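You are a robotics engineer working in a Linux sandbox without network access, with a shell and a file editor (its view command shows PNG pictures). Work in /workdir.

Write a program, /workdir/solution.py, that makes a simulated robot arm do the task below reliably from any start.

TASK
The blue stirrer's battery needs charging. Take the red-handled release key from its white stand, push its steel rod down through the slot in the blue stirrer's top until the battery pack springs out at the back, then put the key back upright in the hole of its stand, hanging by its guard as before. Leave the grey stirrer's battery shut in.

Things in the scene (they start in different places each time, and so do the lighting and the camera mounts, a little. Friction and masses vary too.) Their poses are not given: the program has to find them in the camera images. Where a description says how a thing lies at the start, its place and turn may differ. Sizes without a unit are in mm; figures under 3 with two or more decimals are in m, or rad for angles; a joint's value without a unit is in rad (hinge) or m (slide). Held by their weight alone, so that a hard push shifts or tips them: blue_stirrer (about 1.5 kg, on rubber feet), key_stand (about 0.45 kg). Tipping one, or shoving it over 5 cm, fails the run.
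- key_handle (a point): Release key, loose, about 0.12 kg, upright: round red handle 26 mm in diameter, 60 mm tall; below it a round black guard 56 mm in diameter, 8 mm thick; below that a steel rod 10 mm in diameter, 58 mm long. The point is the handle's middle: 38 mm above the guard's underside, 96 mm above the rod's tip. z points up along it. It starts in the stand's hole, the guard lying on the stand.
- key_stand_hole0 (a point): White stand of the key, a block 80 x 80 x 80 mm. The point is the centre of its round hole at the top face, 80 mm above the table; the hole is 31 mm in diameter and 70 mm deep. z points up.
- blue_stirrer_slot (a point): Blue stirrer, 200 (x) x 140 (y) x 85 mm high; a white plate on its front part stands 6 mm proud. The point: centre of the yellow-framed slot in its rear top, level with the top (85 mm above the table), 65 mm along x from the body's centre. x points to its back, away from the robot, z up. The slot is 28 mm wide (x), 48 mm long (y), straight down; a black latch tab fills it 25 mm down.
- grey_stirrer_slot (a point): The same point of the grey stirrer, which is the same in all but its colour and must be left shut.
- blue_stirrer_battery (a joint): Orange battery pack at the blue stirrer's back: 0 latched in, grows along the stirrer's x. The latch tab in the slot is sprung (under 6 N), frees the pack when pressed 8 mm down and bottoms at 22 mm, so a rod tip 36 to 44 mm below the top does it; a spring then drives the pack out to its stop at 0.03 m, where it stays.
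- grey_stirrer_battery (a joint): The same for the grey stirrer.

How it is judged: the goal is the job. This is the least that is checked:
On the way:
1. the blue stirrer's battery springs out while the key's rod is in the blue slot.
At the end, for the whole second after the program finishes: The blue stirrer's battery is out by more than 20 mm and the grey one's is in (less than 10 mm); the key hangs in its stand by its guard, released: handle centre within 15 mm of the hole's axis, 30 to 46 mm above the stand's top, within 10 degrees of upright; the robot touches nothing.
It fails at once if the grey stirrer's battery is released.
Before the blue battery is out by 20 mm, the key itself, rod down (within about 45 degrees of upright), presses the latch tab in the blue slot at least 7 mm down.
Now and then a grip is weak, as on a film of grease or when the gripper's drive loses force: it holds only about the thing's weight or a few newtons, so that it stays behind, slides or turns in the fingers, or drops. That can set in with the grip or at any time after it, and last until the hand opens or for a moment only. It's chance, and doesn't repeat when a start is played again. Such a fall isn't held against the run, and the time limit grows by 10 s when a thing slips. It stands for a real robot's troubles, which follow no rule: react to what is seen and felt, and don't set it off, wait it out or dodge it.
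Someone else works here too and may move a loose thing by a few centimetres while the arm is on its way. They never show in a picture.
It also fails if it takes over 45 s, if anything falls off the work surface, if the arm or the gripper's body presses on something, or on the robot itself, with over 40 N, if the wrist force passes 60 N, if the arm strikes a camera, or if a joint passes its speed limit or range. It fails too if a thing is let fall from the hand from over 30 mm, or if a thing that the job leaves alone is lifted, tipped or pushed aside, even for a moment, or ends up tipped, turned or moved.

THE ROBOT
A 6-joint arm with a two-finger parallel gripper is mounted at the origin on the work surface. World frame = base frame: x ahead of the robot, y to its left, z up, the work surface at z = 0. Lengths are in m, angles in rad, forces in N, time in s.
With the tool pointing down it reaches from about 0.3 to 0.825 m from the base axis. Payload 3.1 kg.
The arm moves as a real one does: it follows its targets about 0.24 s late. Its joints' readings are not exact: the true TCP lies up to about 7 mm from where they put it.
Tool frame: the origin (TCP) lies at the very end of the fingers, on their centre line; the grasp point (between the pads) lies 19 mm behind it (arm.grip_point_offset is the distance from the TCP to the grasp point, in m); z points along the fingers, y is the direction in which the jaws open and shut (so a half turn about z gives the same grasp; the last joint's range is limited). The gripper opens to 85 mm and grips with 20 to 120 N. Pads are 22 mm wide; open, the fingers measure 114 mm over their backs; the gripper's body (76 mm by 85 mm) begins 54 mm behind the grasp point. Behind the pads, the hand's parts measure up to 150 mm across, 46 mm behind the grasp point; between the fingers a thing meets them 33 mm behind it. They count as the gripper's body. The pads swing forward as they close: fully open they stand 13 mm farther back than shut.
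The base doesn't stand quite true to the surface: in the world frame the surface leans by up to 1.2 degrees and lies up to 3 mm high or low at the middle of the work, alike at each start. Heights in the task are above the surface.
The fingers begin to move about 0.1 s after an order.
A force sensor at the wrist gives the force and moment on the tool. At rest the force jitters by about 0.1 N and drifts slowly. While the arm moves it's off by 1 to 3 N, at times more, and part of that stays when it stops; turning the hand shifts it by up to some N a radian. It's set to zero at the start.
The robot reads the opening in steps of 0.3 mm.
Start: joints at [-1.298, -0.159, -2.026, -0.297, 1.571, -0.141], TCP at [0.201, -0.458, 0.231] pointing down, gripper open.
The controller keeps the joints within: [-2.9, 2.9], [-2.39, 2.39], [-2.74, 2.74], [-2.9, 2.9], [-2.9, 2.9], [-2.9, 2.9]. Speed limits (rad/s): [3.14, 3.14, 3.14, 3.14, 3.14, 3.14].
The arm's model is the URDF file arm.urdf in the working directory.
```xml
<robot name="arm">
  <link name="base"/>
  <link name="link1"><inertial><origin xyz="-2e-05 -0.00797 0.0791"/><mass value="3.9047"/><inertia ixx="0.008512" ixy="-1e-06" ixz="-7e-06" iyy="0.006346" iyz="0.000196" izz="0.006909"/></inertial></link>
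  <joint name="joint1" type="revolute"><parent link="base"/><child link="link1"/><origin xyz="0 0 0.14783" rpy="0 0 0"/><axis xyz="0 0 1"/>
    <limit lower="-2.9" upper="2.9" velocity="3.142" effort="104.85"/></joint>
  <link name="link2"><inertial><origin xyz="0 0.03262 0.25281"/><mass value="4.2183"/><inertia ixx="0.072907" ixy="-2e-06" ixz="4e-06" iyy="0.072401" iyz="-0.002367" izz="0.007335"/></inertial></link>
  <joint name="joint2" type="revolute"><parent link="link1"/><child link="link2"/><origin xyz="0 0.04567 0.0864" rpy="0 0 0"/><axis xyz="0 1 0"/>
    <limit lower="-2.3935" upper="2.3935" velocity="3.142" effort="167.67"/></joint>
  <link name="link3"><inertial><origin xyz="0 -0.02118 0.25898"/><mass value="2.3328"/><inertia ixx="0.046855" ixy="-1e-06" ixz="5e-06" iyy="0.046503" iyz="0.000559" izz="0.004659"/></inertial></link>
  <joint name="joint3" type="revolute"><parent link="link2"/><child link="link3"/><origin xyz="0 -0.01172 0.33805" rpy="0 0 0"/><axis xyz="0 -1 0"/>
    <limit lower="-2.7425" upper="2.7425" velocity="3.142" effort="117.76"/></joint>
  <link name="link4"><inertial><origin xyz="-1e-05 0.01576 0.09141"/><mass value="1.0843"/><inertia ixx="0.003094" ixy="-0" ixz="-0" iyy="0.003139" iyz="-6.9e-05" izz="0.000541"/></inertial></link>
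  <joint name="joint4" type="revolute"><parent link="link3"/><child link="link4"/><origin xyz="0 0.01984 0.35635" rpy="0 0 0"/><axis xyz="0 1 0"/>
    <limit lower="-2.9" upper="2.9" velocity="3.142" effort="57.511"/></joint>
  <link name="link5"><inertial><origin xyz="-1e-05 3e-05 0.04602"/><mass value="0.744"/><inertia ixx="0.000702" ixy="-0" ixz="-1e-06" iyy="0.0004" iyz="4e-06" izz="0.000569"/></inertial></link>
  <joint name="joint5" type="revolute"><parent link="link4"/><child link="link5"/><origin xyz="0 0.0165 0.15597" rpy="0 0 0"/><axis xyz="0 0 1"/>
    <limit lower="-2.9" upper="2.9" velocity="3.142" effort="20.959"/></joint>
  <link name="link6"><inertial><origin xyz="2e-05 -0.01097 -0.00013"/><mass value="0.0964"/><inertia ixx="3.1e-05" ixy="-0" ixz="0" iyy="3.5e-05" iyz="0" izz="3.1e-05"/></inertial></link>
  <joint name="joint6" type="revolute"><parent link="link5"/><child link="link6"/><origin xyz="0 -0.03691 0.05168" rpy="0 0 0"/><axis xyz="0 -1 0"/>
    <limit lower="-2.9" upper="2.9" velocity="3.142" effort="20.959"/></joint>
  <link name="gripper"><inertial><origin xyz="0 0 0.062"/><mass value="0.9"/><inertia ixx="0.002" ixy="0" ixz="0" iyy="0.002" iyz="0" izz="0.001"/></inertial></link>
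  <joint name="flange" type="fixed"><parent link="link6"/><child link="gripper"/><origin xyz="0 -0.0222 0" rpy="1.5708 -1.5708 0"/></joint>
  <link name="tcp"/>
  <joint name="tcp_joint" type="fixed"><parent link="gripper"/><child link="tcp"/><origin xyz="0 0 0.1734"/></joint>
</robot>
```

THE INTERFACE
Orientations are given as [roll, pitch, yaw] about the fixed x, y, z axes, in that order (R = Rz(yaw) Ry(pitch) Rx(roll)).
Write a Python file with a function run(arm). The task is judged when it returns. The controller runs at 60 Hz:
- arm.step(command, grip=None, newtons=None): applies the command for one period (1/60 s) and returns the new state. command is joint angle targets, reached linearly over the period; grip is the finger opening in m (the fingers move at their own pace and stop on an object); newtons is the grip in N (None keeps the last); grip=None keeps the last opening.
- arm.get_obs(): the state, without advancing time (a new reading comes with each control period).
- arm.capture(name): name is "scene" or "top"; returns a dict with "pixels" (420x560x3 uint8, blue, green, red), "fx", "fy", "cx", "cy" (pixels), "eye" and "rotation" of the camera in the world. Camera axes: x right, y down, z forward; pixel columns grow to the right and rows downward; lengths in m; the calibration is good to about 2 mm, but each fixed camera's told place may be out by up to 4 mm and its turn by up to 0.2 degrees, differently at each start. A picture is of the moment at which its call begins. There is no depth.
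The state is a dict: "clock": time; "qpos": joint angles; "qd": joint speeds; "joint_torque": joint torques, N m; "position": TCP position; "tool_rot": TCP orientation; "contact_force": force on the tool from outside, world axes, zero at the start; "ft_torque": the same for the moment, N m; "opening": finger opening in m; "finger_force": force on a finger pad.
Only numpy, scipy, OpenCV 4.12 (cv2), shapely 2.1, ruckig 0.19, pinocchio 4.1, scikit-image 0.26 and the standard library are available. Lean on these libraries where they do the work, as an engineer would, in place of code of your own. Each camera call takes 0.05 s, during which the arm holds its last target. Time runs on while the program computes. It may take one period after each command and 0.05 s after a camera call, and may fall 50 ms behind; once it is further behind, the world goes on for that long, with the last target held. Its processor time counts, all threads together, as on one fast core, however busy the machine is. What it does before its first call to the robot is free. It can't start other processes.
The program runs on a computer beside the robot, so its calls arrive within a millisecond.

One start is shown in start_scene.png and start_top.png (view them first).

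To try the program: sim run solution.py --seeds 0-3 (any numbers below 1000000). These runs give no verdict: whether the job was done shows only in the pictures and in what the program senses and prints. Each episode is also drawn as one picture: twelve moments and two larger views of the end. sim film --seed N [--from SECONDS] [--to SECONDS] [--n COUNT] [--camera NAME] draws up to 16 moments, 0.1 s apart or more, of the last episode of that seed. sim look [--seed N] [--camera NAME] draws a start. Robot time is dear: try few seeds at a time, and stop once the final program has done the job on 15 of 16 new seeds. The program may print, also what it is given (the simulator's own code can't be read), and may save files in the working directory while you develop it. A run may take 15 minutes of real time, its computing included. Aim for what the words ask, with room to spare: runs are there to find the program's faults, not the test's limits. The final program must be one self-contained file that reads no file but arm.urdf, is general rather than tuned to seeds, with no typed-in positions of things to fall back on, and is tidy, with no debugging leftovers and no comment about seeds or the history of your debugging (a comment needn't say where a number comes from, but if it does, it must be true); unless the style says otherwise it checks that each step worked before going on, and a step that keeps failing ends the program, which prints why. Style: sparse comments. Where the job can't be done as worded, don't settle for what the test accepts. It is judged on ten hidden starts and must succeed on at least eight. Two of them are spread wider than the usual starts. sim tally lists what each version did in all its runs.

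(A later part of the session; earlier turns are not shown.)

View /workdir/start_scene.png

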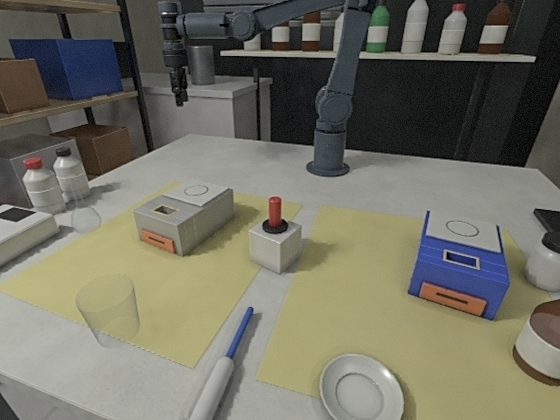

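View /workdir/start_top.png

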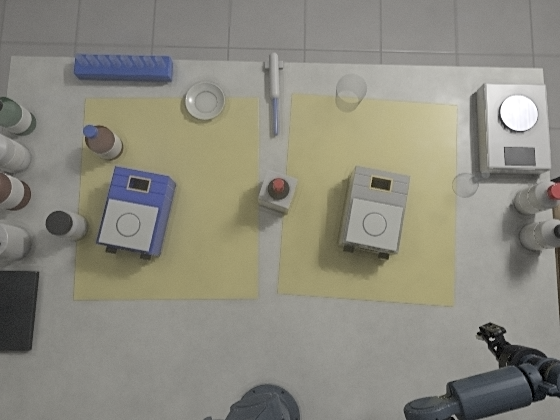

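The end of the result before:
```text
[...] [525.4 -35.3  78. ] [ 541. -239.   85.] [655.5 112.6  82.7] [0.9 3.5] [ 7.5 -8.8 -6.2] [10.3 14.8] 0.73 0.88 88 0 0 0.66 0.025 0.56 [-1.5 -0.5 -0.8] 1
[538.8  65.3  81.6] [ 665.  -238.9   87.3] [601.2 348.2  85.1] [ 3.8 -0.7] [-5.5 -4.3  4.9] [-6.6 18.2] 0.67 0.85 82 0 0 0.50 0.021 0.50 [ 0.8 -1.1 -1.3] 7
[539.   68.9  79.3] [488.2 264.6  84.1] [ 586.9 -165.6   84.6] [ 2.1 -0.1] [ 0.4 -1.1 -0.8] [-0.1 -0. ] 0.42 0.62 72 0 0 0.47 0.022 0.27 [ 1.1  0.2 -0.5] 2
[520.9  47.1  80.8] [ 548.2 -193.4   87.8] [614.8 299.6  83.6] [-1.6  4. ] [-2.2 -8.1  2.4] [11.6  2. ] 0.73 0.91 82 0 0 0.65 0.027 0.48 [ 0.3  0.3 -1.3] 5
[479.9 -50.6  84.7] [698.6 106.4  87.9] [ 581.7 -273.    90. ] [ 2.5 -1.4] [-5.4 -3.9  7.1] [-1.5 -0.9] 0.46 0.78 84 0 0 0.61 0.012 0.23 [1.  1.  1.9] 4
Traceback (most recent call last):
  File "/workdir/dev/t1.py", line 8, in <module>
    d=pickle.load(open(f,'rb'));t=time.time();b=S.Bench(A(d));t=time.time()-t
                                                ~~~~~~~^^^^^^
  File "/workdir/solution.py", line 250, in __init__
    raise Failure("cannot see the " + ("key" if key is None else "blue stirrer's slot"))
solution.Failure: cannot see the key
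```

```bash
cd /workdir; cat > dev/t2.py <<'E'
import sys,glob,pickle,os,time;sys.path.insert(0,'.')
import solution as S,numpy as np,cv2
T=[]
for f in sorted(glob.glob('dev/cap_*.pkl'),key=os.path.getmtime)[:9]:
    d=pickle.load(open(f,'rb'));t,s=S.View(d['top'][0]),S.View(d['scene'][0])
    B=[t.at_height(p,.13) for p in S.blobs(t.red>.3,10)];print(np.round(B,3).tolist())
    g=min(B,key=lambda p:abs(p[1]))-.05*S.UP;col=[]
    for v in (t,s):
        k,sc=S.find_upright_key(v,g,.015);print(k-g,sc)
        u=v.project(k+.03*S.UP).round();c=lambda im:cv2.resize(cv2.getRectSubPix(im,(45,55),tuple(u)),None,fx=5,fy=5,interpolation=0)
        a=c(v.pixels).astype(np.uint8);cv2.circle(a,tuple(((v.project(k)-u+[22.5,27.5])*5).astype(int)),2,(0,255,0),-1)
        col+=[a,np.dstack([c(v.red)*255]*3).astype(np.uint8)]
    T.append(np.vstack(col))
cv2.imwrite('dev/z.png',np.hstack(T))
E
python dev/t2.py
```

View /workdir/dev/z.png

```text
[[0.565, -0.682, 0.13], [0.442, 0.079, 0.13]]
[0.00137743 0.00014438 0.        ] 0.8041536211967468
[ 0.00873583 -0.00558352  0.        ] 0.699508547782898
[[0.573, -0.687, 0.13], [0.535, 0.113, 0.13]]
[0.00245055 0.00150645 0.        ] 0.8636487722396851
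[-0.00707568 -0.00160115  0.        ] 0.48711439967155457
[[0.574, -0.035, 0.13], [0.573, -0.692, 0.13]]
[ 0.00248814 -0.00112143  0.        ] 0.8333951234817505
[0.00138339 0.00764779 0.        ] 0.5550158023834229
[[0.569, -0.679, 0.13], [0.534, -0.023, 0.13]]
[-0.00170104 -0.00111459  0.        ] 0.8708276152610779
[0.00493883 0.00391962 0.        ] 0.7010801434516907
[[0.567, -0.688, 0.13], [0.528, 0.082, 0.13]]
[0.00246492 0.00047107 0.        ] 0.8572816848754883
[0.00230006 0.0007179  0.        ] 0.6977965235710144
[[0.568, -0.688, 0.13], [0.539, 0.07, 0.13]]
[-0.00155059 -0.00129954  0.        ] 0.6148281693458557
[ 0.00128869 -0.00110533  0.        ] 0.4173811376094818
[[0.569, -0.672, 0.13], [0.533, 0.045, 0.13]]
[0.00146765 0.00053436 0.        ] 0.918012261390686
[-0.00165916  0.00406769  0.        ] 0.7390028238296509
[[0.566, -0.678, 0.13], [0.478, -0.049, 0.13]]
[-0.00013262 -0.00023613  0.        ] 0.7889422178268433
[-0.00785502 -0.00540334  0.        ] 0.48981234431266785
[[0.556, 0.009, 0.13], [0.569, -0.685, 0.13]]
[-0.00040241 -0.00126388  0.        ] 0.7161749601364136
[0.00376213 0.00014819 0.        ] 0.3760400712490082
```

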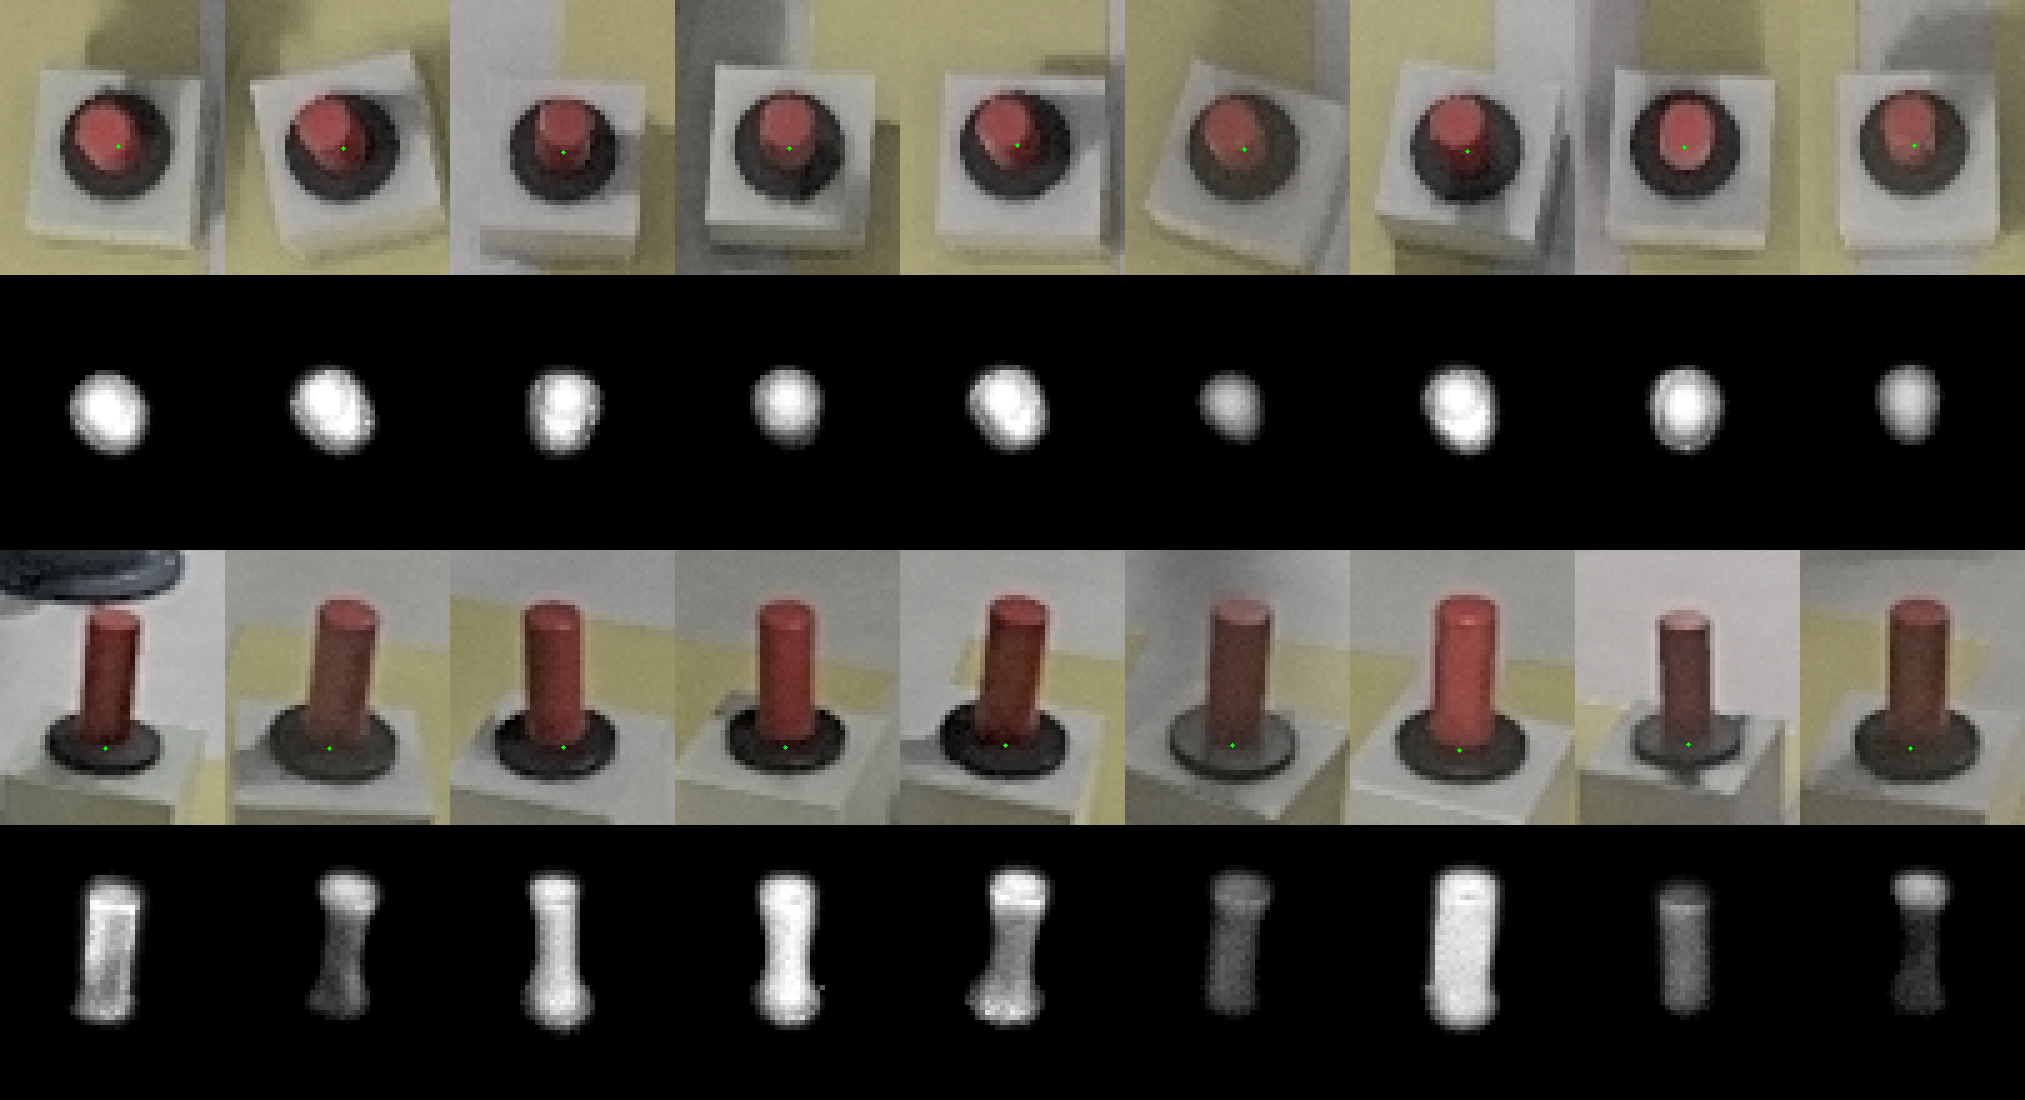

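```bash
cd /workdir; cat > dev/ed.py <<'E'
def rep(*pairs):
    s=open('solution.py').read()
    for a,b in zip(pairs[::2],pairs[1::2]):
        assert s.count(a)==1,(s.count(a),a)
        s=s.replace(a,b)
    open('solution.py','w').write(s)
E
PYTHONPATH=dev python - <<'E'
from ed import rep
rep("(r - g - 1.5 * np.maximum(g - b, 0) - 4) / (0.4 * r + 8)","(r - g - 3 * np.maximum(g - b - 16, 0) - 6) / (0.25 * r + 14)",
"""    return (0.6 * (inside - outside).mean(axis=1) + 1.5 * darker_inside(view, guard).mean(axis=1)
            + 0.2 * np.tanh(6 * abs(darker_inside(view, rod))).mean(axis=1))""",
"""    return (0.5 * (inside - outside).mean(axis=1)
            + 0.25 * np.tanh(4 * abs(darker_inside(view, handle))).mean(axis=1)
            + 0.7 * np.tanh(3 * darker_inside(view, guard)).mean(axis=1)
            + 0.2 * np.tanh(6 * abs(darker_inside(view, rod))).mean(axis=1) * rod_shows)""",
"across(view.red, handle, 1.5)","across(view.red, handle, 2.5)",
"def key_score(view, origins, axes):","def key_score(view, origins, axes, rod_shows=True):",
"key_score(view, origins(x), UP), [-reach] * 2, [reach] * 2, 500)","key_score(view, origins(x), UP, rod_shows=False),\n                        [-reach] * 2, [reach] * 2, 500)",
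"""        self.update_hole(views[0])
""","")
E
OMP_NUM_THREADS=1 python dev/t1.py
```

```text
[448.3  71.4  77.6] [ 658.1 -179.1   82.5] [528.5 327.4  81.3] [ 4.6 -8.7] [-4.9 -3.6  0. ] [-0.2  0.5] 0.98 1.16 84 0 0 0.78 0.022 0.97 [ 0.6  0.1 -0.5] 2
[533.4 112.9  83.5] [600.5 267.6  88. ] [ 523.2 -239.1   90. ] [-2.9 -1.3] [ 1.6 -4.1  3.1] [ 0.2 -0. ] 0.77 1.13 12 0 0 0.58 0.030 0.68 [ 0.7 -0.2 -0.3] 3
[570.3 -32.8  75.4] [623.8 196.4  80.3] [ 517.6 -340.9   80.5] [-7.9  2.9] [ 0.4 -0.4 -4.8] [0.4 0.5] 0.99 1.14 88 0 0 0.59 0.018 0.68 [-0.6 -0.5 -0.9] 2
[534.2 -20.5  78.8] [ 540.9 -239.1   85.2] [655.4 112.5  82.9] [0.7 3.3] [-0.3 -6.4 -1.1] [ 0.3 -0.1] 1.05 1.13 88 0 0 0.83 0.020 1.02 [-0.2 -0.1 -0.7] 1
[533.2  82.2  81.1] [ 666.1 -239.1   87.2] [601.4 348.   85.1] [ 4.1 -1.2] [-0.5 -3.6  1.7] [-0.4  0.1] 1.01 1.15 82 0 0 0.59 0.019 0.89 [ 1.  -0.1 -0.7] 3
[539.8  69.2  79.2] [488.2 264.6  84. ] [ 586.9 -165.6   84.5] [ 2.2 -0.2] [ 0.2 -1.1 -0.8] [ 0.2 -0.1] 0.68 0.97 68 0 0 0.56 0.029 0.53 [-0.2  0.1 -1.1] 2
[532.8  49.7  80.7] [ 548.1 -193.4   87.7] [614.7 299.6  83.5] [-1.7  4.2] [-1.6 -8.3  2. ] [ 0. -0.] 1.00 1.08 82 0 0 0.75 0.026 0.87 [-0.3 -0.  -0. ] 0
[480.5 -50.6  84.5] [698.7 106.5  87.9] [ 581.8 -272.9   90. ] [ 2.6 -1.2] [-4.4 -4.2  6.4] [-0.6 -0.4] 0.69 1.19 84 0 0 0.69 0.025 1.13 [0.  0.6 0.7] 1
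[558.1  11.6  78.9] [615.5 235.2  83.3] [ 526.5 -150.3   84.4] [1.3 2.8] [-0.4 -2.8 -0.8] [ 0.5 -0. ] 0.74 1.03 4 0 0 0.66 0.025 0.91 [-1.   0.3 -1.3] 2
[456.8 -70.4  79.4] [ 643.7 -246.2   84.5] [570.  280.4  83.6] [-5.6  0.6] [-1.5 -1.8 -0.1] [-0.2 -0.2] 0.94 1.17 68 0 0 0.71 0.033 1.38 [ 0.1  0.1 -0.4] 0
[488.8 -67.8  76.8] [523.  313.3  79.7] [ 639.1 -223.    82.4] [0.3 2.3] [-1.6 -5.2 -2.8] [0.8 0.3] 0.75 1.19 78 0 0 0.68 0.025 1.09 [-0.7 -0.5 -0.8] 0
[616.2  35.9  78. ] [551.9 257.8  82.2] [ 506.8 -292.3   85. ] [ 2.3 -1.8] [-3.5 -4.7  0.4] [0.3 0.1] 0.83 1.14 6 0 0 0.66 0.032 0.98 [-0.2  0.1 -1.4] 3
[618.2  71.   76.6] [ 610.6 -216.1   83.4] [590.8 344.3  79.8] [ 1.3 -1.7] [ 1.1 -6.3 -3.7] [-0.1  0.2] 0.91 1.12 76 0 0 0.73 0.026 0.65 [ 0.9  0.  -0.7] 4
[478.8  16.   79.1] [ 480.  -199.1   85.3] [581.  257.4  83. ] [-6.4 -2.6] [ 2.2 -5.5 -1.8] [0.8 0.2] 1.03 1.05 76 0 0 0.60 0.029 0.64 [-0.9 -0.4 -0.8] 2
[554.9 -36.3  77.8] [ 658.6 -168.6   83. ] [565.8 140.2  82.2] [ 0.7 -1.9] [-1.6 -2.8 -1.5] [0.3 0.2] 0.83 1.10 6 0 0 0.87 0.026 0.91 [ 0.3  0.3 -0.7] 3
[532.3 -99.7  76.4] [597.1 352.4  79.4] [ 532.9 -340.1   82.4] [-1.8 -2.6] [-0.8 -4.3 -3.6] [ 0.5 -0.1] 1.00 0.86 4 0 0 0.79 0.028 1.04 [-0.3  0.  -0.5] 1
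0 [623.8 195.4  80.3] False False [-59.6 -21.7   0. ] 0.4 [0.6 0.5 0. ] 0.99
hover [623.8 195.4  80.3] False False [-57.9 -21.3   0. ] 0.41 [0.5 0.3 0. ] 0.99
at [623.8 195.4  80.3] False False [-12.1 -18.2   0. ] 0.46 [0.7 0.2 0. ] 0.99
grip [623.8 195.4  80.3] False False [14.3 -0.2  0. ] 0.42 [ 2.6 -5.2  0. ] 0.95
up [623.8 195.4  80.3] False False [1.1 1.8 0. ] 1.27 [  2.2 -13.5   0. ] 0.12
up90 [623.8 195.4  80.3] False False [1.1 1.7 0. ] 1.29 [-60.  -32.5   0. ] 0.22
up-90 [623.8 195.4  80.3] False False [1.1 2.4 0. ] 1.25 [ -6.4 -11.6   0. ] 0.14
slot [623.8 195.4  80.3] False False [0.7 1.3 0. ] 1.22 [ -5.2 -11.7   0. ] 0.09
in [640.8 185.4  80.3] True True [0.7 1.3 0. ] 1.31 [ -2.9 -12.6   0. ] 0.1
out [634.8 186.4  80.3] True True [0.8 1.4 0. ] 1.24 [23.9 -5.3  0. ] 0.09
back [634.8 186.4  80.3] True True [1.1 2.3 0. ] 1.27 [  0.1 -13.8   0. ] 0.12
seat [634.8 186.4  80.3] True True [11.2  5.2  0. ] 0.36 [ 3.2 -4.7  0. ] 0.96
end [634.8 186.4  80.3] True True [-54.  -25.8   0. ] 0.43 [ 3.2 -3.9  0. ] 1.01
```

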